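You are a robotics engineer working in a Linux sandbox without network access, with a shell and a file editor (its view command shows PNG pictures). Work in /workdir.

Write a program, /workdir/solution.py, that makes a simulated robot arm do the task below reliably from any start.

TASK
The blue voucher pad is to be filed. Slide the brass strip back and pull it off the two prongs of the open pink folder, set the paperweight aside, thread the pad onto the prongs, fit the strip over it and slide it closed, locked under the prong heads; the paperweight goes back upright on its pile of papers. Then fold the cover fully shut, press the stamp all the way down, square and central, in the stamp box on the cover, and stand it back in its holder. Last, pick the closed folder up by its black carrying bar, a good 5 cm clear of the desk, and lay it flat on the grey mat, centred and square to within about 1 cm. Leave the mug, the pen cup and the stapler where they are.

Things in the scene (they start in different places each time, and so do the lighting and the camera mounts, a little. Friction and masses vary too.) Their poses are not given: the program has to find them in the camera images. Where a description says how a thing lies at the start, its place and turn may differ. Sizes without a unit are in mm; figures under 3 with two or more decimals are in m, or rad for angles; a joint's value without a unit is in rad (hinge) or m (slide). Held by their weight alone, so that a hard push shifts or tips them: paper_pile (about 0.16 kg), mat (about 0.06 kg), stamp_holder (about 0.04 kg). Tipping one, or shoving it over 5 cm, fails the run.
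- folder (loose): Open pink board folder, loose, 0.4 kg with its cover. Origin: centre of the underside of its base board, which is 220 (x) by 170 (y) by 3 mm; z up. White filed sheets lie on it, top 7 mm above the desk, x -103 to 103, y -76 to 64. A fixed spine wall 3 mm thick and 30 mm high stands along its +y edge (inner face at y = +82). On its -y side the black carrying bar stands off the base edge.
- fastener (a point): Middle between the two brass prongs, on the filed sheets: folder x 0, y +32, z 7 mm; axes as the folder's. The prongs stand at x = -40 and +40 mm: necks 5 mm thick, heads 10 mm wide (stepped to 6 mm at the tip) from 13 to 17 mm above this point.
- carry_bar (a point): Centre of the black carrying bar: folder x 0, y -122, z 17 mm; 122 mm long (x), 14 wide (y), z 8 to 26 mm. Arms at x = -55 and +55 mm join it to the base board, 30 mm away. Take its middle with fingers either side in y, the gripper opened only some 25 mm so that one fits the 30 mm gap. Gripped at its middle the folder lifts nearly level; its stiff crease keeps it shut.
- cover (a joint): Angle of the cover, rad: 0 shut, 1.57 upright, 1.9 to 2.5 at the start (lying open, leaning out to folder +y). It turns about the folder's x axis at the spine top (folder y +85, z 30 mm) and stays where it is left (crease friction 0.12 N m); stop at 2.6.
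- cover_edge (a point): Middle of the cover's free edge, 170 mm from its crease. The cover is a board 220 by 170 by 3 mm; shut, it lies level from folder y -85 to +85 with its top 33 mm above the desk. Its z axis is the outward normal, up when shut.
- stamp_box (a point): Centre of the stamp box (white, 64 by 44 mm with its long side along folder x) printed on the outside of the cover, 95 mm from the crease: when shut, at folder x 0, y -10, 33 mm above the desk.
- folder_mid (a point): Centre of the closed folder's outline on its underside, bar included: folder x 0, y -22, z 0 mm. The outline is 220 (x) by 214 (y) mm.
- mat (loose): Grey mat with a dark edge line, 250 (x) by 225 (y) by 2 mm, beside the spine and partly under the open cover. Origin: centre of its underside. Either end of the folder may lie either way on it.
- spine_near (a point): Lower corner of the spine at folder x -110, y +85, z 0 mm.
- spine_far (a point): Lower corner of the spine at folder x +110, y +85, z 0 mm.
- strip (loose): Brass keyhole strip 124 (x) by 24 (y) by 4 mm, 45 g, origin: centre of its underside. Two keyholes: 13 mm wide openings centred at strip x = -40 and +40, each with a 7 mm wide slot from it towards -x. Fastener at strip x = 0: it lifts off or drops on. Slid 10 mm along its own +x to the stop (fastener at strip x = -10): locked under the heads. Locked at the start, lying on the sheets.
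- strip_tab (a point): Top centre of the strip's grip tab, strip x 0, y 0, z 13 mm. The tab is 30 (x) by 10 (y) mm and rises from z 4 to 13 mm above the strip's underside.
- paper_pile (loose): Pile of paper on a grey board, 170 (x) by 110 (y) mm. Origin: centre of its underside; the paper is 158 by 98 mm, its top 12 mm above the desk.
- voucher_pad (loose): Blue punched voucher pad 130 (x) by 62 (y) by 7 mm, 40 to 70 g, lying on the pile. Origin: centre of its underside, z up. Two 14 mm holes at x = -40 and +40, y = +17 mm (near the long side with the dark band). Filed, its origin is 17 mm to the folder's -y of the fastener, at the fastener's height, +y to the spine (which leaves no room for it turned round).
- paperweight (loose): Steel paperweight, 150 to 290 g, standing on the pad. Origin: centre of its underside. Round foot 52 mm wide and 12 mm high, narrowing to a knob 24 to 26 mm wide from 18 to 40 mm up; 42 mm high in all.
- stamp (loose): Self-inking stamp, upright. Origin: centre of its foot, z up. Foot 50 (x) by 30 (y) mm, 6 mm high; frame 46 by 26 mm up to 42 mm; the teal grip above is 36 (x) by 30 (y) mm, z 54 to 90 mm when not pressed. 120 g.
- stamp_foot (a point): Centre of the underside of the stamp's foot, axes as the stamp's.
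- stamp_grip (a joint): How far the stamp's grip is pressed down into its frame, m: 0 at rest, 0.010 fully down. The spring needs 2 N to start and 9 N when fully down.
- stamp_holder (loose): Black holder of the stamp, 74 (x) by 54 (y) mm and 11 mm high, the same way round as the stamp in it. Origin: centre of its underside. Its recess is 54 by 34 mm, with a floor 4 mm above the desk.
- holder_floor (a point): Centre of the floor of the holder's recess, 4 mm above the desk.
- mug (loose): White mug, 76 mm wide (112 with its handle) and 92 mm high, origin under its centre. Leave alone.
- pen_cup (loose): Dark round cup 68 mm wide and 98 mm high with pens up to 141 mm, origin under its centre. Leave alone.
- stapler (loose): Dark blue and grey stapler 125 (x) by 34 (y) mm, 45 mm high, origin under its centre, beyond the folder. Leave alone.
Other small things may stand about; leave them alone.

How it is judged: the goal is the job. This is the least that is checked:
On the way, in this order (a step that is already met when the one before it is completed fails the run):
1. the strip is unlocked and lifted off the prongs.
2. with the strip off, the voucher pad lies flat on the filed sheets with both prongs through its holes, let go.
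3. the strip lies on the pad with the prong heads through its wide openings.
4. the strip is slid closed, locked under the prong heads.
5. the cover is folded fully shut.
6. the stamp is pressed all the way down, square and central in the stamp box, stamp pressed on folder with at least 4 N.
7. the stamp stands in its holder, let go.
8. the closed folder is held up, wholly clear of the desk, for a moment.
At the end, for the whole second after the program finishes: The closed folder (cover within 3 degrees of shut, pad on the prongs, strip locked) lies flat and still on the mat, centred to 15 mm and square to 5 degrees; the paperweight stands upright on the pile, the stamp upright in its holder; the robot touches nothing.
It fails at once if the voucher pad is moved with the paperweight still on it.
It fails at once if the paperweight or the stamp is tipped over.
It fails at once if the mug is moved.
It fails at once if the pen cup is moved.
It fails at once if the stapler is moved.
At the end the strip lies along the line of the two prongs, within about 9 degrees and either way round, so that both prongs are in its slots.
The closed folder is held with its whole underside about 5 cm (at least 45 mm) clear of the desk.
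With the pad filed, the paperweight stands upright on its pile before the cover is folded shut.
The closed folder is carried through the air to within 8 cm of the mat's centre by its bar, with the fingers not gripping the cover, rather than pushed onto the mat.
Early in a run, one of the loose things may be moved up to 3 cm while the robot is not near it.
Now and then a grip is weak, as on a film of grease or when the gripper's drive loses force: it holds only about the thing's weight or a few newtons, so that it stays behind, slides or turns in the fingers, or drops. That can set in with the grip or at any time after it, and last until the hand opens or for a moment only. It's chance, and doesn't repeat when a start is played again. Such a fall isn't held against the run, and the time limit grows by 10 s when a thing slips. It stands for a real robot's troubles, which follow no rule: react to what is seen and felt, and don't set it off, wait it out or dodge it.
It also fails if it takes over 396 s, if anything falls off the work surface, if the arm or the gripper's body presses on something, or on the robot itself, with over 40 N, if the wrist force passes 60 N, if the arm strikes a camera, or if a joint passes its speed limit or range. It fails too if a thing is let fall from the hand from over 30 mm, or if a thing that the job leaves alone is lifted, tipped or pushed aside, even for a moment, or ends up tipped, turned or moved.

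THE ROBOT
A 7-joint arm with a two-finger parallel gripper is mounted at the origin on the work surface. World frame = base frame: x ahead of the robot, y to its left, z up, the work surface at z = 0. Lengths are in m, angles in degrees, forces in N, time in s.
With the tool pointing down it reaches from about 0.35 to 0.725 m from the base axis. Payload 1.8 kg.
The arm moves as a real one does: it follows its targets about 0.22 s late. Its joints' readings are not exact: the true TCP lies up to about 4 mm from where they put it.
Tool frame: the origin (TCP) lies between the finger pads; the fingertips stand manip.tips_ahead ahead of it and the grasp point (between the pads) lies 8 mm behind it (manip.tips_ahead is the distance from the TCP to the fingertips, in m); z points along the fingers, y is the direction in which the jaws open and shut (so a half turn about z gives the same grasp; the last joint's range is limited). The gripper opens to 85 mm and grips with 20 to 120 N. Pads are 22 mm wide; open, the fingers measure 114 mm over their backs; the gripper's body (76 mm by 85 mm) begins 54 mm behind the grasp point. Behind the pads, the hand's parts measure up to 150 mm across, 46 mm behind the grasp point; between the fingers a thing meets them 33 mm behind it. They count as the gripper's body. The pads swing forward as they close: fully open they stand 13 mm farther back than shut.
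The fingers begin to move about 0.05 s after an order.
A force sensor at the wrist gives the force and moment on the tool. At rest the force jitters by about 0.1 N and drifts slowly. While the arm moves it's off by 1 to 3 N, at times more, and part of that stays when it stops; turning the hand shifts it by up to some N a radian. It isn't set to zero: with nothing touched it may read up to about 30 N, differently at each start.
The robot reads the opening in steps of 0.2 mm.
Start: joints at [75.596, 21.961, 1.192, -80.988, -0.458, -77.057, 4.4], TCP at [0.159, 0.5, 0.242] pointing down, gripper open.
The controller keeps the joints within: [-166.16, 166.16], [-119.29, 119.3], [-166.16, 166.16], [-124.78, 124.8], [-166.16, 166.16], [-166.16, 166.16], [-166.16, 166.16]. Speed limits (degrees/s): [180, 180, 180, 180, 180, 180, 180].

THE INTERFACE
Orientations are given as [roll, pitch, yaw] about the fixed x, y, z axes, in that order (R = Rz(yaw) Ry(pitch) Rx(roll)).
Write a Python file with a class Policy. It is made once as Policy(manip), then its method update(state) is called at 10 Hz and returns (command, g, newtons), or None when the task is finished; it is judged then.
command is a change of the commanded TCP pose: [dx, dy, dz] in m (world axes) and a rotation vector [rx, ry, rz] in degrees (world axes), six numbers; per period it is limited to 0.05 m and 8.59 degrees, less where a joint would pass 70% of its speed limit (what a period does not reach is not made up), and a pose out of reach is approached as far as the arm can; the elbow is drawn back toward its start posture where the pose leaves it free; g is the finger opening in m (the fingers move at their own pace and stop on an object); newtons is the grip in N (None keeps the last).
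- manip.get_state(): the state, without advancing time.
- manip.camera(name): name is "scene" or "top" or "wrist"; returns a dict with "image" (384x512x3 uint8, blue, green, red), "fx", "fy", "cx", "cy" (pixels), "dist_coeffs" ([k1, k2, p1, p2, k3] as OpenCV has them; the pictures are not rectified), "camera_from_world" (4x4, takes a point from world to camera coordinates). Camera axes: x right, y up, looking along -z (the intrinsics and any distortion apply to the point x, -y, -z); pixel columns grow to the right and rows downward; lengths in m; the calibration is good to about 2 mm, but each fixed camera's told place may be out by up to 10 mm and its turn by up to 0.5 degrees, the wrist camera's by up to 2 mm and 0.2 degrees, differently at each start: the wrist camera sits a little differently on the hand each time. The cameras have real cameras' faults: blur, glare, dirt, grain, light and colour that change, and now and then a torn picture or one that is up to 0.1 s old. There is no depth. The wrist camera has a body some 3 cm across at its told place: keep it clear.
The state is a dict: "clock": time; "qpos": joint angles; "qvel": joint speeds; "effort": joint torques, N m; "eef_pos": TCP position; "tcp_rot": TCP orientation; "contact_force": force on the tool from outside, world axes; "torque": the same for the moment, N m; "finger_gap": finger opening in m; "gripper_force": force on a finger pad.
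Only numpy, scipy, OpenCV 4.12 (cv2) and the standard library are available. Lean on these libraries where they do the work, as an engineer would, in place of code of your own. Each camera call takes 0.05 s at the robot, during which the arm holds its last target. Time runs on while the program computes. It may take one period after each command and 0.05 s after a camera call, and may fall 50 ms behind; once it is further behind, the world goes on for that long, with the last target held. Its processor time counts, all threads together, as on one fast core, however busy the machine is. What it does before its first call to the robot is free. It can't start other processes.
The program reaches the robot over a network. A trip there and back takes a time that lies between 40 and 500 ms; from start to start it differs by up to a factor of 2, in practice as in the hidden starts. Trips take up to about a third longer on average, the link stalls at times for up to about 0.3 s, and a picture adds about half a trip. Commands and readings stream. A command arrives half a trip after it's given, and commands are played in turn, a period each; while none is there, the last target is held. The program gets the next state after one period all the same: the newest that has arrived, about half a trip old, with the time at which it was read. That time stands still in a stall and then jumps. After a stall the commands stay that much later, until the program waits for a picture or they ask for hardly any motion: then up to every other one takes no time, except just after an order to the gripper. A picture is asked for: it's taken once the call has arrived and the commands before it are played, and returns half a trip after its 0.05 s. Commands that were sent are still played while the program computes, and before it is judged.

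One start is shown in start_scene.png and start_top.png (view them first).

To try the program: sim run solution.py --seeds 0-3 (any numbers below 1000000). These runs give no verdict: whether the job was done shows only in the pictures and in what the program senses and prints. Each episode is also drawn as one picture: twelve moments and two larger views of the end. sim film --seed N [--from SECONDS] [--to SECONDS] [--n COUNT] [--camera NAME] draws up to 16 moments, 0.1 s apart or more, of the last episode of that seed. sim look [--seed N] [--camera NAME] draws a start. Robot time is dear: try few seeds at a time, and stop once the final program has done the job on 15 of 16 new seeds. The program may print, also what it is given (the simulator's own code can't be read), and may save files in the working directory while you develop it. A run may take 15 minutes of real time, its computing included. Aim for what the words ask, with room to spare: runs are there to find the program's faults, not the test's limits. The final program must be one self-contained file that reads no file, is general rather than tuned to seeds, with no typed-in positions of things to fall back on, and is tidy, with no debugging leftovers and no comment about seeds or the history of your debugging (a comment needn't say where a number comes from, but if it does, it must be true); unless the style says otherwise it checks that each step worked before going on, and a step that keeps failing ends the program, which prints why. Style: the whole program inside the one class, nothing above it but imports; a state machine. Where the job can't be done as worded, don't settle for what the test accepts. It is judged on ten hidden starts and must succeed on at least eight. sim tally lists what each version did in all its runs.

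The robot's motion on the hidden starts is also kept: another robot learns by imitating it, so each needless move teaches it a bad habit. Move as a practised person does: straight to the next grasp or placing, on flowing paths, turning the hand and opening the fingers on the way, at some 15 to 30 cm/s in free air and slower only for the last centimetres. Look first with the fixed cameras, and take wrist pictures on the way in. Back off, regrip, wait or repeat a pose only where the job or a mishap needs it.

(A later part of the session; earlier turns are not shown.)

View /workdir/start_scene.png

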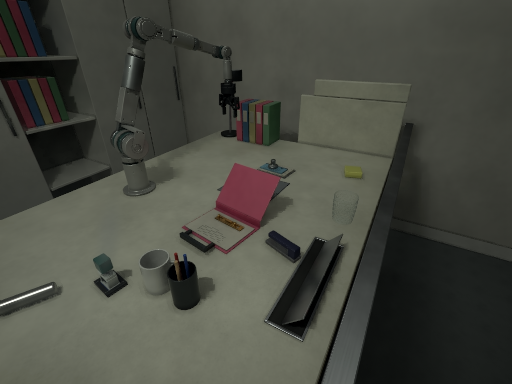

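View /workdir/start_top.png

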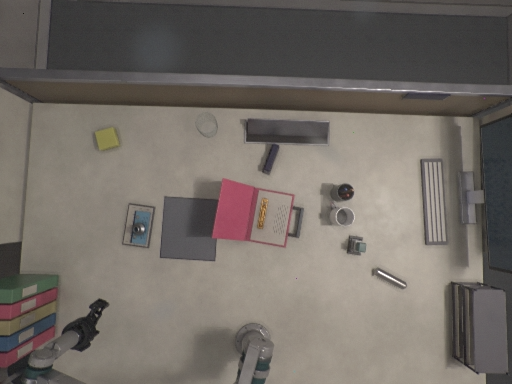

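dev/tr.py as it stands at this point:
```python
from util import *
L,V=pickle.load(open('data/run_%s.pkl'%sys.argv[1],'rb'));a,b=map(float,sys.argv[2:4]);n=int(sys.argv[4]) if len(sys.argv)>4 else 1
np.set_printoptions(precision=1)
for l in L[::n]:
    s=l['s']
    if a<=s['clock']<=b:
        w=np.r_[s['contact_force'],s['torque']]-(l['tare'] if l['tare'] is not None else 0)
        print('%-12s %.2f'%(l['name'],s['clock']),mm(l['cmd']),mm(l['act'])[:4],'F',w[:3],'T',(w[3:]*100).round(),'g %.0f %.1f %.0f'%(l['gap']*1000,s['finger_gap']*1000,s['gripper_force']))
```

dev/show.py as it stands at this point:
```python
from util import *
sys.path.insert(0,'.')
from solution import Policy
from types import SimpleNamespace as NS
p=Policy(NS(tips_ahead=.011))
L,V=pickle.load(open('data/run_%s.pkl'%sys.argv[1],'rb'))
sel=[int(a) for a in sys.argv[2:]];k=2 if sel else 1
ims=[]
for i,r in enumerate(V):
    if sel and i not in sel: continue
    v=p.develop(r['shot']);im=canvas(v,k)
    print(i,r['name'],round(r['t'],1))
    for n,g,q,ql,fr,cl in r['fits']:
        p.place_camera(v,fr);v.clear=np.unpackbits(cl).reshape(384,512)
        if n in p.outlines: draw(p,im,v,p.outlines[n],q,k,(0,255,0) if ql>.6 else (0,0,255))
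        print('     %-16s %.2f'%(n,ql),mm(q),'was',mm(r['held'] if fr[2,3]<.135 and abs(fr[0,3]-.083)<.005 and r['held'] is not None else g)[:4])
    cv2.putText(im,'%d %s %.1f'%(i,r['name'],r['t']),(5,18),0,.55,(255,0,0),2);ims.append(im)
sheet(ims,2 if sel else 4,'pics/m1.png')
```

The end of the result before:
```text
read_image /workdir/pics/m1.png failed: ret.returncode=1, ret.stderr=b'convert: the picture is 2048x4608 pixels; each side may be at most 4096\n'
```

```bash
cd /workdir; python3 -c "
import pickle
for r in ('218302348','218301752'):print([v['cover'] for v in pickle.load(open('data/run_%s.pkl'%r,'rb'))[1]][:14])"; python3 dev/tr.py 218301752 21.5 24.5 2; python3 dev/tr.py 218301752 26.5 32 2;  python3 dev/tr.py 218301752 37 44 2; python3 dev/tr.py 218301752 56 63 2;python3 dev/show.py 218301752 6 7 13 15 18 28 31 32 >/dev/null
```

```bash
cd /workdir; python3 dev/tr.py 218301752 95 113 2; python3 dev/tr.py 218301752 118 122 2
```

View /workdir/pics/m1.png

```text
[None, None, np.float64(0.025), np.float64(0.025), np.float64(0.025), np.float64(0.025), np.float64(0.025), np.float64(0.025), np.float64(0.025), np.float64(0.025), np.float64(0.025), np.float64(0.025), np.float64(0.025), np.float64(0.025)]
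[None, None, np.float64(2.4000000000000004), np.float64(2.4000000000000004), np.float64(2.4000000000000004), np.float64(2.4000000000000004), np.float64(2.4000000000000004), np.float64(2.4000000000000004), np.float64(2.4000000000000004), np.float64(2.4000000000000004), np.float64(2.4000000000000004), np.float64(2.4000000000000004), np.float64(2.4000000000000004), 0.0]
take pad     21.68 [455.8 402.9  71.2  13.9   0.    0. ] [439.8 488.7  41.   14. ] F [ 0.2  0.4 -0.4] T [ 2. -1.  0.] g 75 46.0 0
take pad     21.82 [460.4 373.   48.8  13.9   0.    0. ] [441.4 489.6  58.5  14.1] F [0.5 1.  0.8] T [ 3. -2.  2.] g 75 50.7 0
take pad     22.07 [461.4 366.8  33.8  13.9   0.    0. ] [447.1 461.4  80.5  14.2] F [0.9 0.7 0.5] T [1. 0. 1.] g 75 74.9 0
take pad     22.27 [461.4 366.7  22.9  13.9   0.    0. ] [455.3 418.8  75.7  14.2] F [ 1.4 -0.   1.1] T [-1. -2. -0.] g 75 74.9 0
take pad     22.48 [461.4 366.7  18.   13.9   0.    0. ] [463.2 380.   57.7  14. ] F [ 2.  -0.7  0.6] T [-8. -7.  1.] g 75 74.9 0
take pad     22.68 [461.4 366.7  17.6  13.9   0.    0. ] [463.2 369.6  43.   13.9] F [ 0.8 -0.1  0.6] T [-1. -1.  0.] g 75 74.9 0
take pad     22.83 [461.4 366.7  17.6  13.9   0.    0. ] [461.7 368.   31.2  14. ] F [0.4 0.4 0.2] T [ 1. -0. -0.] g 75 74.9 0
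take pad     23.07 [461.4 366.7  17.6  13.9   0.    0. ] [461.4 366.7  20.6  13.9] F [-0.   1.1  0.3] T [ 0. -1.  1.] g 0 74.9 0
take pad     23.27 [461.4 366.7  17.6  13.9   0.    0. ] [461.6 366.4  18.4  13.9] F [0.2 0.3 0.3] T [ 1. -1.  1.] g 0 74.9 0
take pad     23.43 [461.4 366.7  17.6  13.9   0.    0. ] [461.7 366.2  18.1  13.9] F [0.4 0.4 0.3] T [-0.  0.  0.] g 0 69.3 0
thread pad   23.68 [461.4 366.7  17.7  13.9   0.    0. ] [463.1 367.   18.5  14.1] F [0.4 1.2 5.3] T [-8. -4.  0.] g 0 60.5 49
thread pad   23.79 [461.4 366.7  24.3  13.9   0.    0. ] [463.  367.   18.5  14.1] F [0.6 0.7 5. ] T [-9. -4.  0.] g 0 60.5 48
thread pad   24.07 [461.5 366.2  47.9  13.9  -0.    0. ] [463.  367.   18.5  14.1] F [0.9 0.8 4.7] T [-10.  -5.   1.] g 0 60.5 48
thread pad   24.26 [464.3 354.4  80.2  14.   -0.    0. ] [462.7 366.9  18.5  14.5] F [1.7 1.1 4.4] T [  2. -21.   5.] g 0 60.5 48
thread pad   24.48 [471.5 323.8 116.7  14.2  -0.    0. ] [458.1 365.2  18.8  13.9] F [ 0.5 -0.  -0.7] T [ 3. -7.  1.] g 0 60.5 46
thread pad   26.66 [553.3 -25.2  44.8  16.   -0.4   0. ] [549.7  -2.5 118.1  15.8] F [ 0.5 -0.  -0.3] T [-3. -0. -0.] g 0 60.5 46
thread pad   26.80 [553.3 -25.2  44.8  16.   -0.4   0. ] [553.1 -19.4  94.8  15.8] F [-0.3 -0.9  0.1] T [-3. -0. -0.] g 0 60.5 46
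thread pad   27.07 [553.3 -25.2  44.8  16.   -0.4   0. ] [554.1 -26.4  58.4  15.8] F [ 0.3  0.5 -0.9] T [ 1.  1. -1.] g 0 60.5 46
thread pad   27.85 [552.7 -25.4  41.8  16.   -0.1   0. ] [553.1 -25.2  45.1  16. ] F [-0.1  0.2 -0. ] T [-1. -1. -0.] g 0 60.5 46
thread pad   28.02 [552.  -25.6  35.6  16.    0.3   0. ] [553.1 -25.3  45.   16. ] F [ 0.1  0.1 -0.2] T [-1. -1. -0.] g 0 60.5 46
thread pad   28.23 [552.  -25.6  34.3  16.    0.3   0. ] [553.1 -25.3  45.   16. ] F [ 0.2 -0.1  0. ] T [-1. -1. -0.] g 0 60.5 46
thread pad   28.44 [552.  -25.6  34.3  16.    0.3   0. ] [552.5 -25.5  41.8  16. ] F [ 0.1 -0.5 -0. ] T [-1. -1. -1.] g 0 60.5 46
thread pad   28.65 [552.  -25.6  30.7  16.    0.3   0. ] [551.9 -25.6  36.7  16. ] F [-0.2 -0.5 -0.1] T [ 0. -1. -0.] g 0 60.5 46
thread pad   28.78 [552.  -25.6  29.2  16.    0.3   0. ] [551.8 -25.6  35.2  16. ] F [ 0.6 -0.2 -0.2] T [-0. -1. -0.] g 0 60.5 46
thread pad   29.05 [552.  -25.6  28.2  16.    0.3   0. ] [551.9 -25.7  34.2  16. ] F [ 0.7  0.2 -0.4] T [-0. -2.  0.] g 0 60.5 46
thread pad   29.26 [552.  -25.6  25.5  16.    0.3   0. ] [551.8 -25.6  31.4  16. ] F [-0.1 -0.1 -0.3] T [-0. -2.  1.] g 0 60.5 46
thread pad   29.45 [552.  -25.6  23.6  16.    0.3   0. ] [551.8 -25.7  29.6  16. ] F [ 0.1 -0.2 -0. ] T [-1. -2. -0.] g 0 60.5 46
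thread pad   29.64 [552.  -25.6  22.6  16.    0.3   0. ] [551.8 -25.7  28.6  16. ] F [ 0.2 -0.1  0. ] T [-0. -2.  1.] g 0 60.5 46
thread pad   29.84 [552.  -25.6  20.5  16.    0.3   0. ] [551.8 -25.6  26.5  16. ] F [ 0.2 -0.4 -0.1] T [-0. -1.  0.] g 0 60.5 46
thread pad   30.04 [552.  -25.6  18.3  16.    0.3   0. ] [551.8 -25.7  24.3  16. ] F [ 0.2 -0.3  0.1] T [-1. -2. -0.] g 0 60.5 46
thread pad   30.21 [552.  -25.6  17.2  16.    0.3   0. ] [551.8 -25.7  23.2  16. ] F [ 0.1  0.2 -0.4] T [ 1. -1.  1.] g 0 60.5 46
thread pad   30.44 [552.  -25.6  15.3  16.    0.3   0. ] [551.8 -25.6  21.1  16. ] F [0.9 0.3 0.1] T [ 1. -1.  1.] g 0 60.5 46
thread pad   30.63 [552.  -25.6  15.3  16.    0.3   0. ] [551.8 -25.7  19.2  16. ] F [ 0.5 -0.3 -0.1] T [-1. -1.  1.] g 0 60.5 46
thread pad   30.86 [552.  -25.6  15.3  16.    0.3   0. ] [551.8 -25.7  17.6  16. ] F [ 0.4 -0.1  0.2] T [-1. -3.  1.] g 0 60.5 46
thread pad   30.99 [552.  -25.6  15.3  16.    0.3   0. ] [551.8 -25.6  16.5  16. ] F [ 0.5 -0.6 -0.1] T [-0. -2.  0.] g 0 60.5 46
thread pad   31.21 [552.  -25.6  15.3  16.    0.3   0. ] [551.8 -25.7  15.6  16. ] F [ 0.1  0.1 -0.2] T [ 1. -3.  0.] g 0 60.5 46
thread pad   31.43 [552.  -25.6  15.3  16.    0.3   0. ] [551.8 -25.7  15.4  16. ] F [ 0.1 -0.3  0. ] T [-0. -2. -1.] g 75 60.5 46
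take strip   31.66 [552.  -25.6  15.4  16.    0.3   0. ] [551.8 -25.7  15.4  16. ] F [-0.1 -0.4 -0.2] T [ 0. -1. -1.] g 75 60.5 46
take strip   31.80 [552.2 -26.9  22.   16.    0.3   0. ] [551.8 -25.7  15.4  16. ] F [-0.3 -0.1  0.4] T [ 0. -2. -0.] g 75 66.2 0
fit strip    37.02 [546.3  -9.5  53.4  15.9  -0.   -0.1] [566.6 -72.   52.9  16. ] F [-0.2  0.   0.4] T [-0. -0.  0.] g 0 8.3 41
fit strip    37.18 [546.3  -9.4  53.4  15.9  -0.   -0.1] [558.9 -51.7  53.5  16. ] F [ 0.2  0.6 -0.6] T [ 0. -2.  2.] g 0 8.3 41
fit strip    37.43 [546.3  -9.4  53.4  15.9  -0.   -0.1] [550.2 -19.4  53.7  16.2] F [0.6 0.5 0.7] T [-1.  2.  0.] g 0 8.3 41
fit strip    38.16 [546.   -9.6  50.4  15.9  -0.1  -0.1] [546.1  -9.9  53.6  15.9] F [-0.2 -0.1  0.1] T [-0. -0.  1.] g 0 8.3 41
fit strip    38.36 [545.7  -9.8  44.6  16.   -0.1  -0.1] [546.1  -9.7  53.6  15.9] F [ 0.3 -0.3  0.3] T [-0. -1. -0.] g 0 8.3 41
fit strip    38.55 [545.7  -9.8  43.4  16.   -0.1  -0.1] [546.2  -9.6  53.5  15.9] F [ 0.3 -0.2 -0. ] T [-0. -1. -0.] g 0 8.3 41
fit strip    38.75 [545.7  -9.8  43.4  16.   -0.1  -0.1] [546.6  -9.5  52.2  15.9] F [ 0.3 -0.1  0.8] T [-0. -1. -0.] g 0 8.3 41
fit strip    38.91 [545.7  -9.8  41.8  16.   -0.1  -0.1] [546.1  -9.6  47.8  16. ] F [-0.1 -0.2  0.3] T [-1. -0. -1.] g 0 8.3 41
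fit strip    38.92 [545.7  -9.8  41.6  16.   -0.1  -0.1] [546.1  -9.6  47.6  16. ] F [-0.2 -0.3  0.2] T [-1. -1. -1.] g 0 8.3 41
fit strip    39.33 [545.7  -9.8  37.7  16.   -0.1  -0.1] [545.7  -9.9  43.7  16. ] F [-0.2  0.2  0.6] T [-1. -1.  0.] g 0 8.3 41
fit strip    39.54 [545.7  -9.8  36.7  16.   -0.1  -0.1] [545.6  -9.8  42.7  16. ] F [-0.2 -0.   0.6] T [-1. -1.  1.] g 0 8.3 41
fit strip    39.74 [545.7  -9.8  35.7  16.   -0.1  -0.1] [545.7  -9.8  41.7  16. ] F [-0.3  0.   0.6] T [-1. -1.  0.] g 0 8.3 41
fit strip    39.95 [545.7  -9.8  32.9  16.   -0.1  -0.1] [545.6  -9.7  38.9  16. ] F [-0.2 -0.6  0.3] T [-1. -2. -0.] g 0 8.3 41
fit strip    40.11 [545.7  -9.8  31.7  16.   -0.1  -0.1] [545.6  -9.8  37.7  16. ] F [-0.4 -0.3  0.3] T [-1. -0. -0.] g 0 8.3 41
fit strip    40.35 [545.7  -9.8  31.4  16.   -0.1  -0.1] [545.6  -9.8  36.1  16. ] F [-0.5 -0.3  0.5] T [-0. -1.  0.] g 0 8.3 41
fit strip    40.53 [545.7  -9.8  31.4  16.   -0.1  -0.1] [545.6  -9.8  34.2  16. ] F [-0.2  0.1  0.4] T [-1. -1.  0.] g 0 8.3 41
lock strip   40.74 [545.8  -9.7  31.4  16.   -0.1  -0.1] [545.6  -9.8  32.4  16. ] F [ 0.  -0.2  0.4] T [-1. -2. -0.] g 0 8.3 41
lock strip   40.95 [548.9  -8.9  31.4  16.   -0.1  -0.1] [545.7  -9.8  31.9  16. ] F [-0.3 -0.4  1.6] T [0. 4. 0.] g 0 8.3 42
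lock strip   41.15 [553.1  -7.6  31.4  16.   -0.1  -0.1] [545.8  -9.8  31.9  16. ] F [-0.3  0.   2.5] T [ 2.  7. -0.] g 0 8.3 42
lock strip   41.34 [556.   -6.8  31.4  16.   -0.1  -0.1] [545.8  -9.9  31.9  16. ] F [-0.2  0.2  4.5] T [ 4. 10.  0.] g 0 8.3 42
lock strip   41.46 [556.1  -6.8  31.4  16.   -0.1  -0.1] [545.8  -9.9  31.8  16. ] F [-1.4  0.4  9.9] T [11. 22. -0.] g 0 8.3 43
lock strip   41.73 [556.1  -6.8  31.4  16.   -0.1  -0.1] [549.7 -10.1  31.8  15.8] F [-2.  -0.2  9.2] T [-1. 25.  0.] g 0 8.3 42
lock strip   41.94 [554.1  -9.   31.8  15.9   0.   -0.2] [554.   -9.   31.8  15.9] F [-0.6  0.2  0.3] T [-3.  8.  1.] g 0 8.3 43
lock strip   42.69 [556.6  -8.3  31.8  15.9   0.   -0.2] [554.   -9.   31.8  15.9] F [-0.4  0.   0.1] T [ 0. -0.  0.] g 0 8.3 42
lock strip   42.87 [557.   -8.2  31.8  15.9   0.   -0.2] [554.   -9.   31.8  15.9] F [-0.4 -0.1 -0.3] T [-0.  1.  0.] g 0 8.3 42
lock strip   43.05 [557.   -8.2  31.8  15.9   0.   -0.2] [554.1  -9.   31.8  15.9] F [-0.5 -0.3 -0.2] T [1. 2. 0.] g 0 8.3 42
lock strip   43.30 [556.8  -8.3  31.8  15.9   0.   -0.2] [556.6  -8.3  31.8  15.9] F [ 0.6  0.4 -0.2] T [  2. -13.   1.] g 0 8.3 42
shut cover   56.07 [465.6 346.3 104.8  10.8   0.1  -5.1] [462.4 374.7 104.4   9.7] F [ 0.1 -0.  -0.2] T [ 1. -1. -0.] g 0 46.0 0
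shut cover   56.31 [471.2 297.4 105.4  12.6   0.1 -13.7] [462.3 374.6 104.4   9.7] F [-0.1 -0.  -0.3] T [-1.  1.  0.] g 0 46.0 0
shut cover   56.51 [477.1 246.2 105.7  14.5   0.  -22.7] [464.3 368.8 105.5  10.1] F [ 0.2 -0.5 -0.4] T [ 4.  2. -1.] g 0 34.0 0
shut cover   56.70 [483.1 204.3 100.4  15.7   0.  -28.8] [467.  343.2 105.5  11.2] F [ 0.3 -0.  -0.5] T [ 7.  3. -2.] g 0 5.2 0
shut cover   56.89 [488.6 181.1  97.7  16.    0.  -30. ] [470.9 309.2 105.9  12.4] F [0.6 0.2 2.1] T [16.  3. -1.] g 0 0.0 0
shut cover   57.11 [492.9 166.1 117.   16.    0.  -30. ] [476.9 258.6 107.2  14.2] F [ 0.3 -0.8  1.6] T [23.  5. -0.] g 0 0.0 0
shut cover   57.30 [497.9 148.7 140.6  16.    0.  -30. ] [481.8 218.9 103.   15.3] F [0.3 0.4 0.1] T [29.  8.  0.] g 0 0.0 0
shut cover   57.48 [504.1 127.1 160.   16.   -0.  -30. ] [486.3 193.3 100.2  15.9] F [-0.6  0.1  1.4] T [32. 10. -1.] g 0 0.0 0
shut cover   57.68 [511.2 102.1 174.5  16.   -0.  -29.5] [490.9 173.2 110.7  16. ] F [ 0.3  0.1 -0.3] T [49. 13.  0.] g 0 -0.0 0
shut cover   57.90 [519.   74.9 183.6  16.   -0.  -28.2] [495.7 151.4 134.6  16.1] F [-0.3  1.2 -0.3] T [50. 11.  2.] g 0 -0.0 0
shut cover   58.08 [527.2  46.5 186.9  16.   -0.  -26.3] [501.4 132.  153.2  15.9] F [-0.3 -0.1 -0.3] T [49. 15. -1.] g 0 -0.0 0
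shut cover   58.31 [535.3  18.  184.4  16.    0.  -24.5] [509.8 105.2 171.3  16. ] F [-0.3  1.4 -1.3] T [55. 12. -0.] g 0 -0.0 0
shut cover   58.50 [543.2  -9.5 176.   16.    0.  -22.6] [517.2  79.1 181.3  16.2] F [-0.8  1.  -0.6] T [54. 12.  1.] g 0 -0.0 0
shut cover   58.69 [550.4 -34.7 162.1  16.    0.  -20.8] [524.8  52.  185.7  16.3] F [-0.1  0.3  0.3] T [52. 13.  1.] g 0 -0.0 0
shut cover   58.90 [556.8 -56.9 143.2  16.    0.  -19. ] [533.5  20.3 185.3  16.3] F [ 0.3  1.8 -0. ] T [43. 11.  1.] g 0 -0.0 0
shut cover   59.09 [561.9 -74.9 120.2  16.    0.  -17.1] [541.2  -6.9 180.9  16.3] F [-0.   0.1  0.8] T [43.  6.  3.] g 0 -0.0 0
shut cover   59.30 [565.7 -88.1  94.5  16.    0.  -15.3] [549.5 -34.6 169.6  16.4] F [0.9 0.3 1.2] T [29. -3.  5.] g 0 -0.0 0
shut cover   59.50 [567.7 -95.1  73.7  16.    0.  -13.9] [555.6 -56.3 154.4  16.5] F [ 0.4 -0.2  2. ] T [18.  2. -0.] g 0 0.0 0
shut cover   59.65 [568.4 -97.7  61.3  16.    0.  -13.1] [560.1 -71.3 139.6  16.5] F [0.1 0.3 1.6] T [15.  3. -0.] g 0 0.0 0
shut cover   59.91 [568.7 -98.7  55.7  16.    0.  -12.7] [566.  -91.8 106.7  16. ] F [ 0.9 -1.7  1.3] T [ 4. -1. -1.] g 0 0.0 0
shut cover   60.09 [568.8 -98.8  55.2  16.    0.  -12.7] [567.2 -95.5  83.   16. ] F [-0.  -0.8  1.2] T [ 5.  2. -1.] g 0 0.0 0
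shut cover   60.29 [568.8 -98.8  55.2  16.    0.  -12.7] [568.2 -97.7  66.7  16.1] F [0. 0. 0.] T [0. 0. 0.] g 0 -0.0 0
shut cover   60.51 [568.8 -98.9  54.   16.    0.  -12.6] [568.7 -98.7  58.   16.1] F [-0.7 -0.1 -0.1] T [-1.  2.  0.] g 0 -0.0 0
shut cover   60.70 [568.8 -99.   51.8  16.    0.  -12.5] [568.8 -98.8  55.8  16. ] F [-0.5  0.6  0.1] T [-0.  3. -0.] g 0 -0.0 0
shut cover   60.90 [568.8 -99.1  51.3  16.    0.  -12.5] [568.8 -98.9  55.3  16. ] F [-0.8  0.8  0. ] T [-1.  4. -1.] g 0 -0.0 0
shut cover   61.11 [568.9 -99.1  50.2  16.    0.  -12.4] [568.9 -99.   54.2  16. ] F [-1.   0.6  0.4] T [-1.  6. -1.] g 0 -0.0 0
shut cover   61.29 [568.9 -99.2  48.4  16.    0.  -12.3] [568.9 -99.1  52.4  16. ] F [-0.8  0.3  0.4] T [ 1.  3. -0.] g 0 -0.0 0
shut cover   61.49 [568.9 -99.3  47.5  16.    0.  -12.3] [568.9 -99.2  51.5  16. ] F [-0.9 -0.   0.1] T [-1.  3. -1.] g 0 -0.0 0
shut cover   61.71 [568.9 -99.3  46.5  16.    0.  -12.2] [569.  -99.3  50.5  16. ] F [-0.4  0.4  0.4] T [-1.  3. -0.] g 0 -0.0 0
shut cover   61.90 [568.9 -99.4  45.1  16.    0.  -12.1] [569.  -99.4  49.1  16. ] F [-0.5  0.6  1. ] T [-1.  1.  0.] g 0 -0.0 0
shut cover   62.09 [569.  -99.5  44.1  16.    0.  -12.1] [569.  -99.4  48.1  16. ] F [-0.6 -0.1  0.6] T [-2.  2.  1.] g 0 -0.0 0
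shut cover   62.28 [569.  -99.5  43.   16.    0.  -12. ] [569.  -99.5  47.   16. ] F [-0.3  0.7  0.3] T [-3.  1.  0.] g 0 -0.0 0
shut cover   62.50 [569.  -99.6  42.4  16.    0.  -12. ] [569.  -99.5  45.6  16. ] F [-0.4  0.1 -0.1] T [-2.  1.  0.] g 0 -0.0 0
shut cover   62.68 [569.  -99.6  42.4  16.    0.  -12. ] [569.1 -99.6  45.1  16. ] F [-1.3  0.8  3.8] T [ 1. 20. -3.] g 0 -0.0 2
take stamp   62.90 [569.  -99.6  43.9  16.    0.  -12. ] [569.6 -99.7  44.9  16.2] F [-2.2  1.1  6.8] T [-6. 35. -7.] g 0 -0.0 4
```

```text
press stamp  95.08 [554.8 -50.9 136.5  16.   -0.   -0. ] [556.3 -49.9 112.7  15.6] F [ 0.7  0.5 -1.8] T [ 1. -0.  1.] g 0 29.1 52
press stamp  95.29 [554.8 -50.9 136.5  16.   -0.   -0. ] [556.  -50.6 128.9  15.8] F [-0.3  0.7 -0.8] T [ 1. -0.  1.] g 0 29.1 52
press stamp  96.00 [554.2 -53.  134.1  16.1  -0.1  -0. ] [554.8 -50.8 136.6  16. ] F [-0.1 -0.   0.3] T [1. 0. 1.] g 0 29.1 52
press stamp  96.16 [552.3 -60.7 125.5  16.4  -0.4  -0. ] [554.9 -50.8 136.7  16. ] F [-0.2 -0.2  0.1] T [1. 1. 0.] g 0 29.1 52
press stamp  96.44 [550.3 -68.3 116.7  16.7  -0.8  -0. ] [554.8 -51.  136.7  16. ] F [-0.1  0.2  0.2] T [1. 0. 1.] g 0 29.1 52
press stamp  96.59 [549.8 -70.4 110.   16.7  -0.9  -0. ] [555.5 -52.  136.4  16.2] F [-0.3  0.3  0.9] T [ 2. -1.  1.] g 0 29.1 52
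press stamp  96.84 [549.8 -70.4 104.2  16.7  -0.9  -0. ] [552.5 -61.3 127.2  16.4] F [0.5 0.  0.7] T [ 0. -0. -0.] g 0 29.1 52
press stamp  97.00 [549.8 -70.4 102.6  16.7  -0.9  -0. ] [550.8 -67.6 120.3  16.4] F [-0.6  0.8  0.9] T [1. 0. 2.] g 0 29.1 52
press stamp  97.25 [549.8 -70.4 102.6  16.7  -0.9  -0. ] [549.8 -70.5 111.1  16.6] F [-0.1  0.4  0.2] T [3. 1. 0.] g 0 29.1 52
press stamp  97.44 [549.8 -70.4 100.6  16.7  -0.9  -0. ] [550.1 -70.2 106.4  16.5] F [-0.5  0.9  4. ] T [11. 18.  1.] g 0 29.1 52
press stamp  97.64 [549.8 -70.4  98.1  16.7  -0.9  -0. ] [550.2 -70.1 104.1  16.5] F [-0.4  0.1  5.4] T [ 4. 27. -1.] g 0 29.1 53
press stamp  97.84 [549.8 -70.4  97.4  16.7  -0.9  -0. ] [550.2 -70.2 103.4  16.6] F [-0.5  0.5  5.9] T [ 7. 24. -2.] g 0 29.1 53
press stamp  98.05 [549.8 -70.4  96.1  16.7  -0.9  -0. ] [550.3 -70.2 101.5  16.7] F [-0.7  0.7  7.6] T [10. 23. -2.] g 0 29.1 53
press stamp  98.22 [549.8 -70.4  96.1  16.7  -0.9  -0. ] [550.3 -70.2  99.8  16.7] F [-0.6  0.4  8.7] T [14. 31. -3.] g 0 29.1 53
press stamp  98.45 [549.8 -70.4  96.1  16.7  -0.9  -0. ] [550.4 -70.2  98.6  16.7] F [-1.1  0.7  9. ] T [16. 36. -4.] g 0 29.1 53
press stamp  98.62 [549.8 -70.4  96.1  16.7  -0.9  -0. ] [550.4 -70.1  97.9  16.7] F [-0.9  0.9  9.8] T [17. 40. -3.] g 0 29.1 53
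press stamp  98.83 [549.8 -70.4  96.1  16.7  -0.9  -0. ] [550.4 -70.2  97.5  16.7] F [-1.   1.1  9.6] T [17. 42. -4.] g 0 29.1 53
press stamp  99.03 [549.8 -70.4  95.5  16.7  -0.9  -0. ] [550.4 -70.1  97.5  16.7] F [-1.   0.9  9.8] T [17. 38. -4.] g 0 29.1 53
press stamp  99.24 [549.8 -70.4  94.9  16.7  -0.9  -0. ] [550.4 -70.1  97.4  16.7] F [-0.9  1.2  9.8] T [17. 36. -4.] g 0 29.1 53
press stamp  99.39 [549.8 -70.4  94.3  16.7  -0.9  -0. ] [550.4 -70.1  97.4  16.7] F [-0.7  0.9 10. ] T [18. 34. -3.] g 0 29.1 53
press stamp  99.64 [549.8 -70.4  93.7  16.7  -0.9  -0. ] [550.4 -70.1  97.   16.7] F [-0.9  0.7 10. ] T [18. 39. -4.] g 0 29.1 53
press stamp  99.85 [549.8 -70.4  93.1  16.7  -0.9  -0. ] [550.5 -70.1  96.6  16.7] F [-1.1  0.9 10.1] T [18. 47. -3.] g 0 29.1 53
press stamp  100.05 [549.8 -70.4  92.5  16.7  -0.9  -0. ] [550.6 -70.1  96.5  16.7] F [-1.4  1.2 12.2] T [24. 62. -4.] g 0 29.1 53
press stamp  100.22 [549.8 -70.4  91.9  16.7  -0.9  -0. ] [550.6 -70.1  96.4  16.7] F [-1.9  1.2 13.9] T [28. 74. -4.] g 0 29.1 54
press stamp  100.45 [549.8 -70.4  91.9  16.7  -0.9  -0. ] [550.7 -70.1  96.3  16.7] F [-2.7  1.9 16.3] T [34. 86. -4.] g 0 29.1 54
return stamp 100.62 [549.8 -70.4  93.5  16.7  -0.9  -0. ] [550.7 -70.1  96.3  16.7] F [-3.3  2.  18.1] T [37. 98. -4.] g 0 29.1 54
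return stamp 100.83 [549.7 -70.8 108.3  16.7  -0.9  -0. ] [550.8 -70.1  96.2  16.7] F [-3.6  2.1 19.8] T [ 43. 109.  -4.] g 0 29.1 54
return stamp 101.04 [548.8 -84.5 128.7  14.3  -0.9  -0. ] [550.8 -70.1  96.2  16.7] F [-3.9  2.2 20.2] T [ 44. 113.  -4.] g 0 29.1 55
return stamp 101.25 [ 545.7 -127.2  134.1    6.9   -0.9   -0. ] [550.7 -70.1  96.2  16.7] F [-2.7  2.2 19.6] T [42. 90. -5.] g 0 29.1 54
return stamp 101.43 [ 542.1 -178.9  134.1   -2.    -0.9   -0. ] [550.2 -70.1 100.5  16.7] F [0.5 0.8 6.5] T [ 9.  1. -2.] g 0 29.1 53
return stamp 101.64 [ 538.4 -230.4  133.9  -10.9   -0.9   -0. ] [545.9 -77.8 116.6  14.9] F [-1.   2.1  0.5] T [12.  6.  1.] g 0 29.1 52
return stamp 101.80 [ 535.8 -268.1  126.2  -17.4   -0.9   -0. ] [ 546.7 -105.8  128.5   10.5] F [1.  1.5 0.8] T [ 5. -0.  2.] g 0 29.1 52
return stamp 102.00 [ 535.1 -277.   111.6  -19.    -0.9   -0. ] [ 544.1 -154.1  135.5    2.4] F [-0.8  0.6 -0.3] T [3. 2. 2.] g 0 29.1 52
return stamp 102.23 [ 535.1 -277.1  107.9  -19.    -0.9   -0. ] [ 539.7 -213.5  135.9   -7.9] F [-1.1  0.7 -0.2] T [3. 0. 2.] g 0 29.1 52
return stamp 102.38 [ 535.1 -277.1  107.9  -19.    -0.9   -0. ] [ 535.8 -249.7  132.8  -13.9] F [0.4 0.1 1.1] T [ 5. -2.  3.] g 0 29.1 52
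return stamp 102.63 [ 535.1 -277.1  107.9  -19.    -0.9   -0. ] [ 533.9 -274.3  117.2  -18.4] F [-1.4 -0.1  0.6] T [-2.  2.  3.] g 0 29.1 52
return stamp 103.37 [ 537.  -277.6  105.1  -19.    -0.8   -0. ] [ 535.3 -276.9  107.1  -19. ] F [-0.3 -0.3 -0. ] T [1. 0. 1.] g 0 29.1 52
return stamp 103.56 [ 543.5 -279.8   95.7  -19.2   -0.7   -0. ] [ 535.1 -277.   106.9  -19. ] F [-0.2 -0.  -0.2] T [1. 0. 0.] g 0 29.1 52
return stamp 103.78 [ 546.7 -280.9   89.   -19.2   -0.6   -0. ] [ 535.3 -277.1  106.7  -19. ] F [-0.3  0.1  0. ] T [ 1. -0. -0.] g 0 29.1 52
return stamp 103.96 [ 546.7 -280.9   87.1  -19.2   -0.6   -0. ] [ 536.2 -277.6  105.2  -19. ] F [-0.7  0.4 -0.1] T [2. 4. 0.] g 0 29.1 52
return stamp 104.11 [ 546.7 -280.9   87.1  -19.2   -0.6   -0. ] [ 540.5 -278.7   98.9  -19.1] F [ 0.  -0.2 -0. ] T [-0. -1. -0.] g 0 29.1 52
return stamp 104.38 [ 546.7 -280.9   84.6  -19.2   -0.6   -0. ] [ 545.7 -280.6   90.   -19.2] F [-0.1 -0.1 -0. ] T [ 0. -1. -0.] g 0 29.1 52
return stamp 104.55 [ 546.7 -280.9   82.2  -19.2   -0.6   -0. ] [ 546.7 -281.    88.2  -19.2] F [-0.2  0.2 -0.1] T [ 2.  0. -0.] g 0 29.1 52
return stamp 104.78 [ 546.7 -280.9   81.8  -19.2   -0.6   -0. ] [ 547.5 -281.3   87.8  -19.2] F [-0.3  0.2 -0.2] T [ 1.  1. -0.] g 0 29.1 52
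return stamp 104.97 [ 546.7 -280.9   80.5  -19.2   -0.6   -0. ] [ 548.4 -281.8   86.5  -19.2] F [-0.6 -0.1 -0.3] T [ 0. -0.  0.] g 0 29.1 52
return stamp 105.16 [ 546.7 -280.9   78.2  -19.2   -0.6   -0. ] [ 547.7 -281.4   84.2  -19.1] F [-0.4  0.3  3. ] T [8. 1. 1.] g 0 29.1 52
return stamp 105.34 [ 546.7 -280.9   78.1  -19.2   -0.6   -0. ] [ 547.6 -281.3   83.3  -19.1] F [-0.1  0.1  3.7] T [ 1. -8.  0.] g 0 29.1 52
return stamp 105.57 [ 546.7 -280.9   78.1  -19.2   -0.6   -0. ] [ 547.6 -281.3   81.6  -19.2] F [-0.4  0.   4.8] T [  3. -10.   0.] g 0 29.1 52
return stamp 105.77 [ 546.7 -280.9   81.4  -19.2   -0.6   -0. ] [ 547.6 -281.3   79.7  -19.2] F [-0.6  0.2  5.9] T [ 2. -9.  1.] g 0 29.1 53
return stamp 105.95 [ 546.7 -280.9   92.9  -19.2   -0.6   -0. ] [ 547.6 -281.3   79.1  -19.2] F [-0.6  0.4  6.3] T [  4. -11.   1.] g 0 29.1 53
return stamp 106.17 [ 546.7 -280.9   97.1  -19.2   -0.6   -0. ] [ 547.6 -281.3   78.7  -19.1] F [-0.6  0.5  6.4] T [  3. -10.  -0.] g 0 29.1 53
return stamp 106.33 [ 546.7 -280.9   97.1  -19.2   -0.6   -0. ] [ 547.5 -281.3   78.7  -19.1] F [0.1 0.3 6.6] T [ -4. -25.   1.] g 0 29.1 53
return stamp 106.56 [ 546.7 -280.9   97.1  -19.2   -0.6   -0. ] [ 544.8 -279.4   85.4  -19.2] F [-0.2 -0.7  0.2] T [-3.  3. -1.] g 0 29.1 52
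return stamp 107.29 [ 548.  -281.1   94.2  -19.    -0.6   -0. ] [ 546.2 -280.7   97.1  -19.3] F [ 0.3  0.  -0. ] T [ 1. -1. -0.] g 0 29.1 52
return stamp 107.50 [ 549.6 -281.5   88.4  -18.7   -0.6   -0. ] [ 546.5 -280.8   97.3  -19.3] F [ 0.1  0.1 -0.8] T [ 1.  1. -0.] g 0 29.1 52
return stamp 107.68 [ 549.6 -281.5   87.1  -18.7   -0.6   -0. ] [ 546.8 -280.8   97.3  -19.2] F [ 0.2 -0.2 -0.5] T [ 1. -0.  0.] g 0 29.1 52
return stamp 107.91 [ 549.6 -281.5   87.1  -18.7   -0.6   -0. ] [ 548.8 -281.6   97.3  -19.1] F [ 0.3 -0.1  0.5] T [ 2. -0. -0.] g 0 29.1 52
return stamp 108.11 [ 549.6 -281.5   85.8  -18.7   -0.6   -0. ] [ 550.3 -281.8   91.8  -18.8] F [ 0.4  0.2 -0.3] T [ 1.  1. -0.] g 0 29.1 52
return stamp 108.28 [ 549.6 -281.5   83.4  -18.7   -0.6   -0. ] [ 551.  -282.2   89.4  -18.8] F [-0.1  0.2 -0.4] T [ 2.  0. -1.] g 0 29.1 52
return stamp 108.51 [ 549.6 -281.5   82.6  -18.7   -0.6   -0. ] [ 551.1 -282.3   88.6  -18.7] F [-0.1  0.1  0.1] T [ 1. -0.  1.] g 0 29.1 52
return stamp 108.67 [ 549.6 -281.5   80.9  -18.7   -0.6   -0. ] [ 550.4 -281.9   86.9  -18.7] F [ 0.7  0.1 -0.1] T [1. 0. 0.] g 0 29.1 52
return stamp 108.88 [ 549.6 -281.5   78.6  -18.7   -0.6   -0. ] [ 550.  -281.7   84.6  -18.7] F [0.3 0.2 0.9] T [7. 3. 1.] g 0 29.1 52
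return stamp 109.10 [ 549.6 -281.5   78.1  -18.7   -0.6   -0. ] [ 550.1 -281.8   83.8  -18.7] F [-0.3  0.8  3.4] T [9. 9. 1.] g 0 29.1 52
return stamp 109.29 [ 549.6 -281.5   78.1  -18.7   -0.6   -0. ] [ 550.1 -281.8   82.2  -18.7] F [-0.3  0.1  4.4] T [10.  7.  0.] g 0 29.1 52
return stamp 109.49 [ 549.6 -281.5   78.4  -18.7   -0.6   -0. ] [ 550.1 -281.8   80.3  -18.7] F [-0.6  1.   5.4] T [10.  8.  0.] g 0 29.1 53
return stamp 109.69 [ 549.6 -281.5   87.1  -18.7   -0.6   -0. ] [ 550.1 -281.8   79.3  -18.7] F [-0.7  0.5  6.2] T [13.  8.  0.] g 0 29.1 53
return stamp 109.88 [ 549.6 -281.5   96.5  -18.7   -0.6   -0. ] [ 550.1 -281.8   79.1  -18.7] F [-0.5  0.3  6.5] T [13. 11.  1.] g 0 29.1 53
return stamp 110.10 [ 549.6 -281.5   97.1  -18.7   -0.6   -0. ] [ 550.1 -281.8   79.   -18.7] F [-0.5  0.3  6.3] T [14. 13. -0.] g 0 29.1 53
return stamp 110.32 [ 549.6 -281.5   97.1  -18.7   -0.6   -0. ] [ 549.9 -281.7   80.6  -18.7] F [ 1.2 -0.2  5.3] T [-10. -37.  -1.] g 0 29.1 53
return stamp 110.51 [ 549.5 -281.4   96.7  -18.8   -0.6   -0. ] [ 549.4 -281.3   97.   -18.8] F [-2.   0.8 -0.8] T [ 8. 12. -1.] g 0 29.1 52
return stamp 111.25 [ 548.3 -280.9   90.3  -18.9   -0.6   -0. ] [ 549.5 -281.5   97.2  -18.7] F [-0.1  0.2  0.2] T [-1. -1. -1.] g 0 29.1 52
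return stamp 111.46 [ 548.3 -280.9   87.2  -19.    -0.6   -0. ] [ 549.5 -281.5   97.3  -18.7] F [ 0.  -0.5 -0.1] T [ 0. -0. -0.] g 0 29.1 52
return stamp 111.66 [ 548.3 -280.9   87.1  -19.    -0.6   -0. ] [ 550.7 -282.    97.3  -18.8] F [-0.6 -0.4 -0.7] T [ 1.  0. -0.] g 0 29.1 52
return stamp 111.83 [ 548.3 -280.9   87.1  -19.    -0.6   -0. ] [ 550.9 -282.    95.5  -18.9] F [-0.6  0.1 -0.1] T [ 2.  1. -1.] g 0 29.1 52
return stamp 112.03 [ 548.3 -280.9   85.4  -19.    -0.6   -0. ] [ 549.7 -281.3   91.4  -18.9] F [-0.9 -0.3  0.2] T [ 1.  2. -1.] g 0 29.1 52
return stamp 112.25 [ 548.3 -280.9   82.4  -19.    -0.6   -0. ] [ 548.9 -280.9   88.4  -18.9] F [-0.2 -0.1 -0.3] T [ 1.  1. -0.] g 0 29.1 52
return stamp 112.38 [ 548.3 -280.9   81.8  -19.    -0.6   -0. ] [ 548.7 -280.9   87.8  -18.9] F [-0.5 -0.1 -0.5] T [ 0.  0. -0.] g 0 29.1 52
return stamp 112.62 [ 548.3 -280.9   80.6  -19.    -0.6   -0. ] [ 548.6 -281.    86.6  -18.9] F [-0.2  0.1  0. ] T [ 1.  0. -1.] g 0 29.1 52
return stamp 112.85 [ 548.3 -280.9   78.4  -19.    -0.6   -0. ] [ 548.8 -281.2   84.4  -18.9] F [-1.   0.2  3.1] T [8. 6. 1.] g 0 29.1 52
take folder  118.19 [ 591.3 -175.7   19.1   16.6    0.     0. ] [ 591.3 -177.1   53.4   16.5] F [ 0.5 -0.3 -0.3] T [ 0.  1. -3.] g 26 26.1 0
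take folder  118.35 [ 591.3 -175.7   18.7   16.6    0.     0. ] [ 591.5 -176.2   41.4   16.6] F [ 0.2 -0.6  0.4] T [ 1.  0. -1.] g 26 26.1 0
take folder  118.56 [ 591.3 -175.7   18.7   16.6    0.     0. ] [ 591.6 -175.8   29.8   16.6] F [ 0.2 -0.6 -0.4] T [ 1.  1. -1.] g 26 26.1 0
take folder  118.80 [ 591.3 -175.7   18.7   16.6    0.     0. ] [ 591.4 -175.7   21.2   16.6] F [-0.  -0.4 -0.1] T [ 1.  1. -2.] g 0 26.1 0
take folder  119.00 [ 591.3 -175.7   18.7   16.6    0.     0. ] [ 591.5 -175.8   19.3   16.6] F [0.  0.  0.3] T [-0. -0. -1.] g 0 26.1 0
take folder  119.20 [ 591.3 -175.7   18.7   16.6    0.     0. ] [ 591.1 -175.1   18.7   16.5] F [-1.8  2.3  1.3] T [-11.  12.  -2.] g 0 13.9 1
take folder  119.42 [ 591.3 -175.7   18.8   16.6    0.     0. ] [ 591.4 -175.3   19.1   16.7] F [ 0.  -0.2  3.2] T [ 9. -1. -2.] g 0 11.2 115
take folder  119.60 [ 591.3 -175.7   21.4   16.6    0.     0. ] [ 591.3 -175.3   19.1   16.7] F [-0.1 -0.1  5.6] T [14. -1. -3.] g 0 11.2 115
take folder  119.78 [ 591.3 -175.7   32.9   16.6    0.     0. ] [ 591.3 -175.3   19.1   16.7] F [-0.3 -0.4  5.7] T [14. -0. -2.] g 0 11.2 115
take folder  120.01 [ 591.3 -175.7   56.6   16.6    0.     0. ] [ 591.3 -175.3   19.1   16.7] F [-0.3 -0.3  6. ] T [13.  1. -2.] g 0 11.2 115
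take folder  120.19 [ 591.3 -175.7   85.1   16.6    0.     0. ] [ 591.3 -175.3   19.1   16.6] F [-0.1 -0.8  4.6] T [ 9.  1. -2.] g 0 11.2 115
take folder  120.41 [ 591.3 -175.7  101.6   16.6    0.     0. ] [ 589.3 -174.9   19.6   16.1] F [ 0.1 -0.3 -3.6] T [-18. -25.  -2.] g 0 11.2 114
take folder  120.62 [ 591.3 -175.7  103.7   16.6    0.     0. ] [ 589.5 -176.9   37.8   17. ] F [-0.  -0.  -5.2] T [-59. -15.   0.] g 0 11.2 114
take folder  120.78 [ 591.3 -175.7  103.7   16.6    0.     0. ] [ 591.  -177.    59.9   16.2] F [ 1.1 -0.5 -4.1] T [-54. -14.  -3.] g 0 11.2 114
take folder  121.00 [ 591.3 -175.7  103.7   16.6    0.     0. ] [ 591.3 -177.    88.7   16.8] F [ 0.2 -0.  -4.8] T [-56. -12.  -1.] g 0 11.2 114
take folder  121.88 [ 591.4 -175.5  103.7   16.7   -0.     0. ] [ 591.6 -175.1  103.7   16.7] F [ 0.3 -0.1 -0.3] T [ 0.  0. -2.] g 0 11.2 114
```

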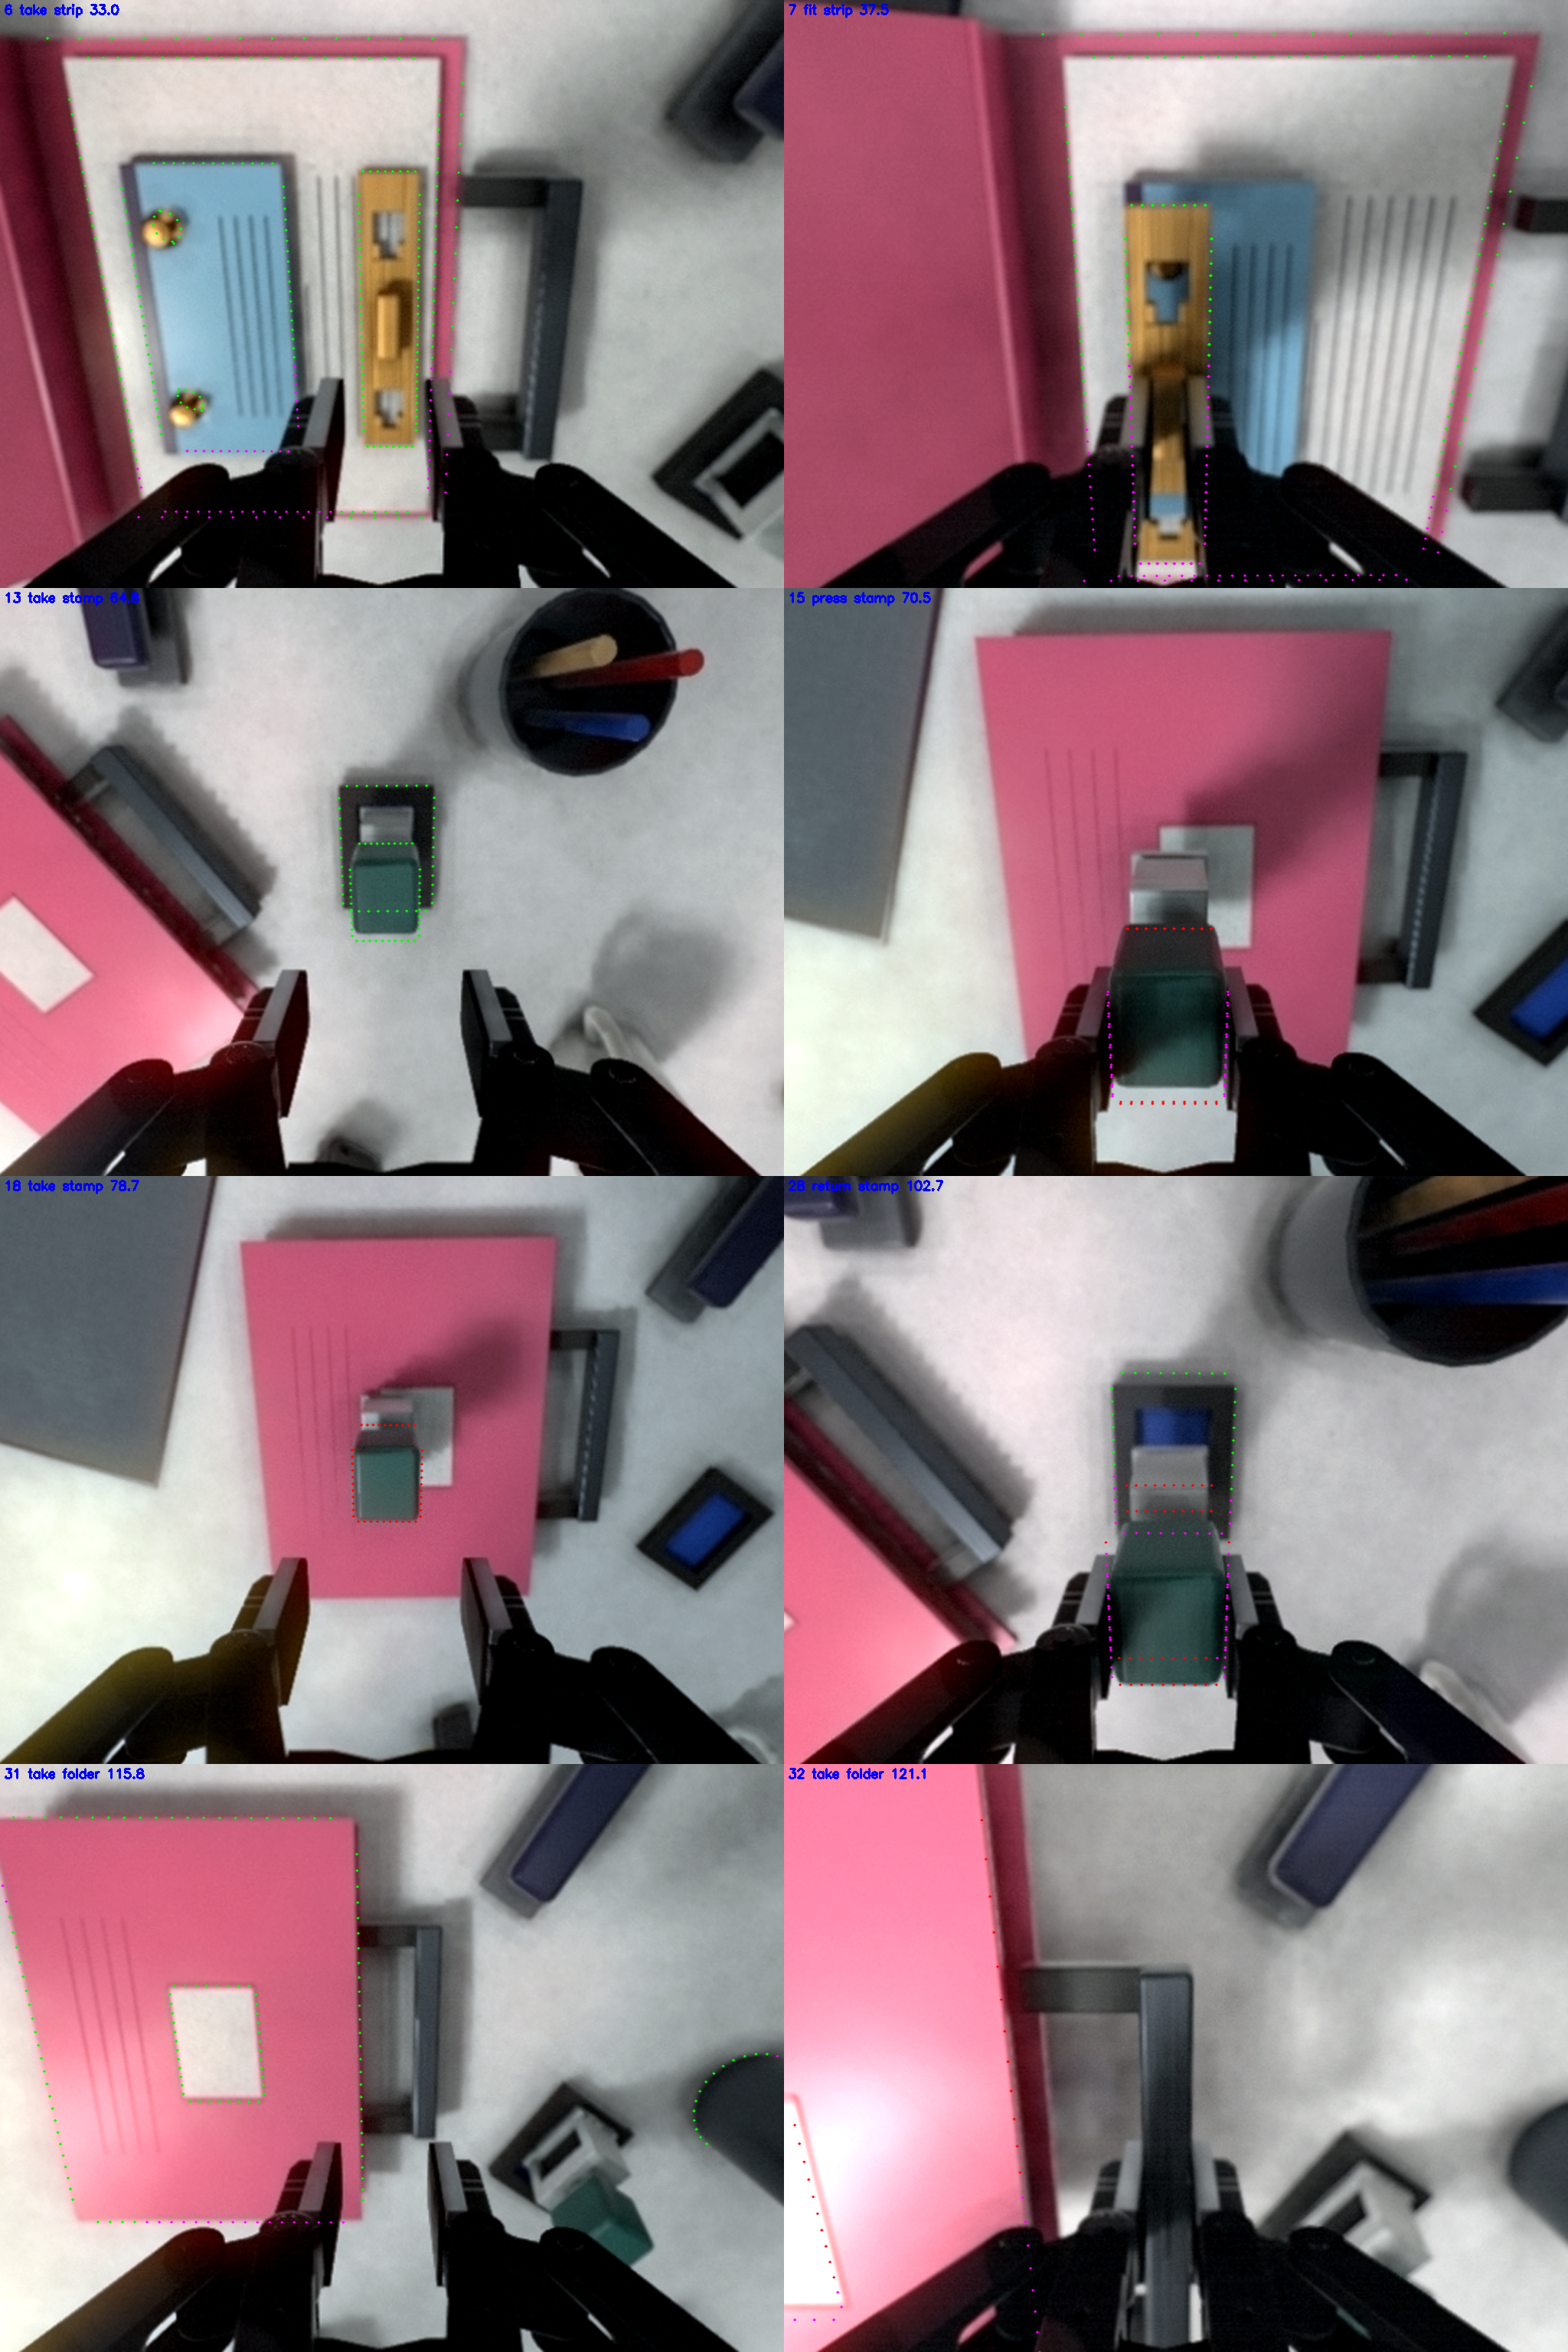

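```bash
cd /workdir; sim film --seed 1 --from 56.8 --to 60.2 --n 16 --camera scene; sim film --seed 1 --from 56.8 --to 60.2 --n 16 --camera wrist
```

```text
picture: /workdir/pics/part_0_1.png
picture: /workdir/pics/part_1_1.png
```

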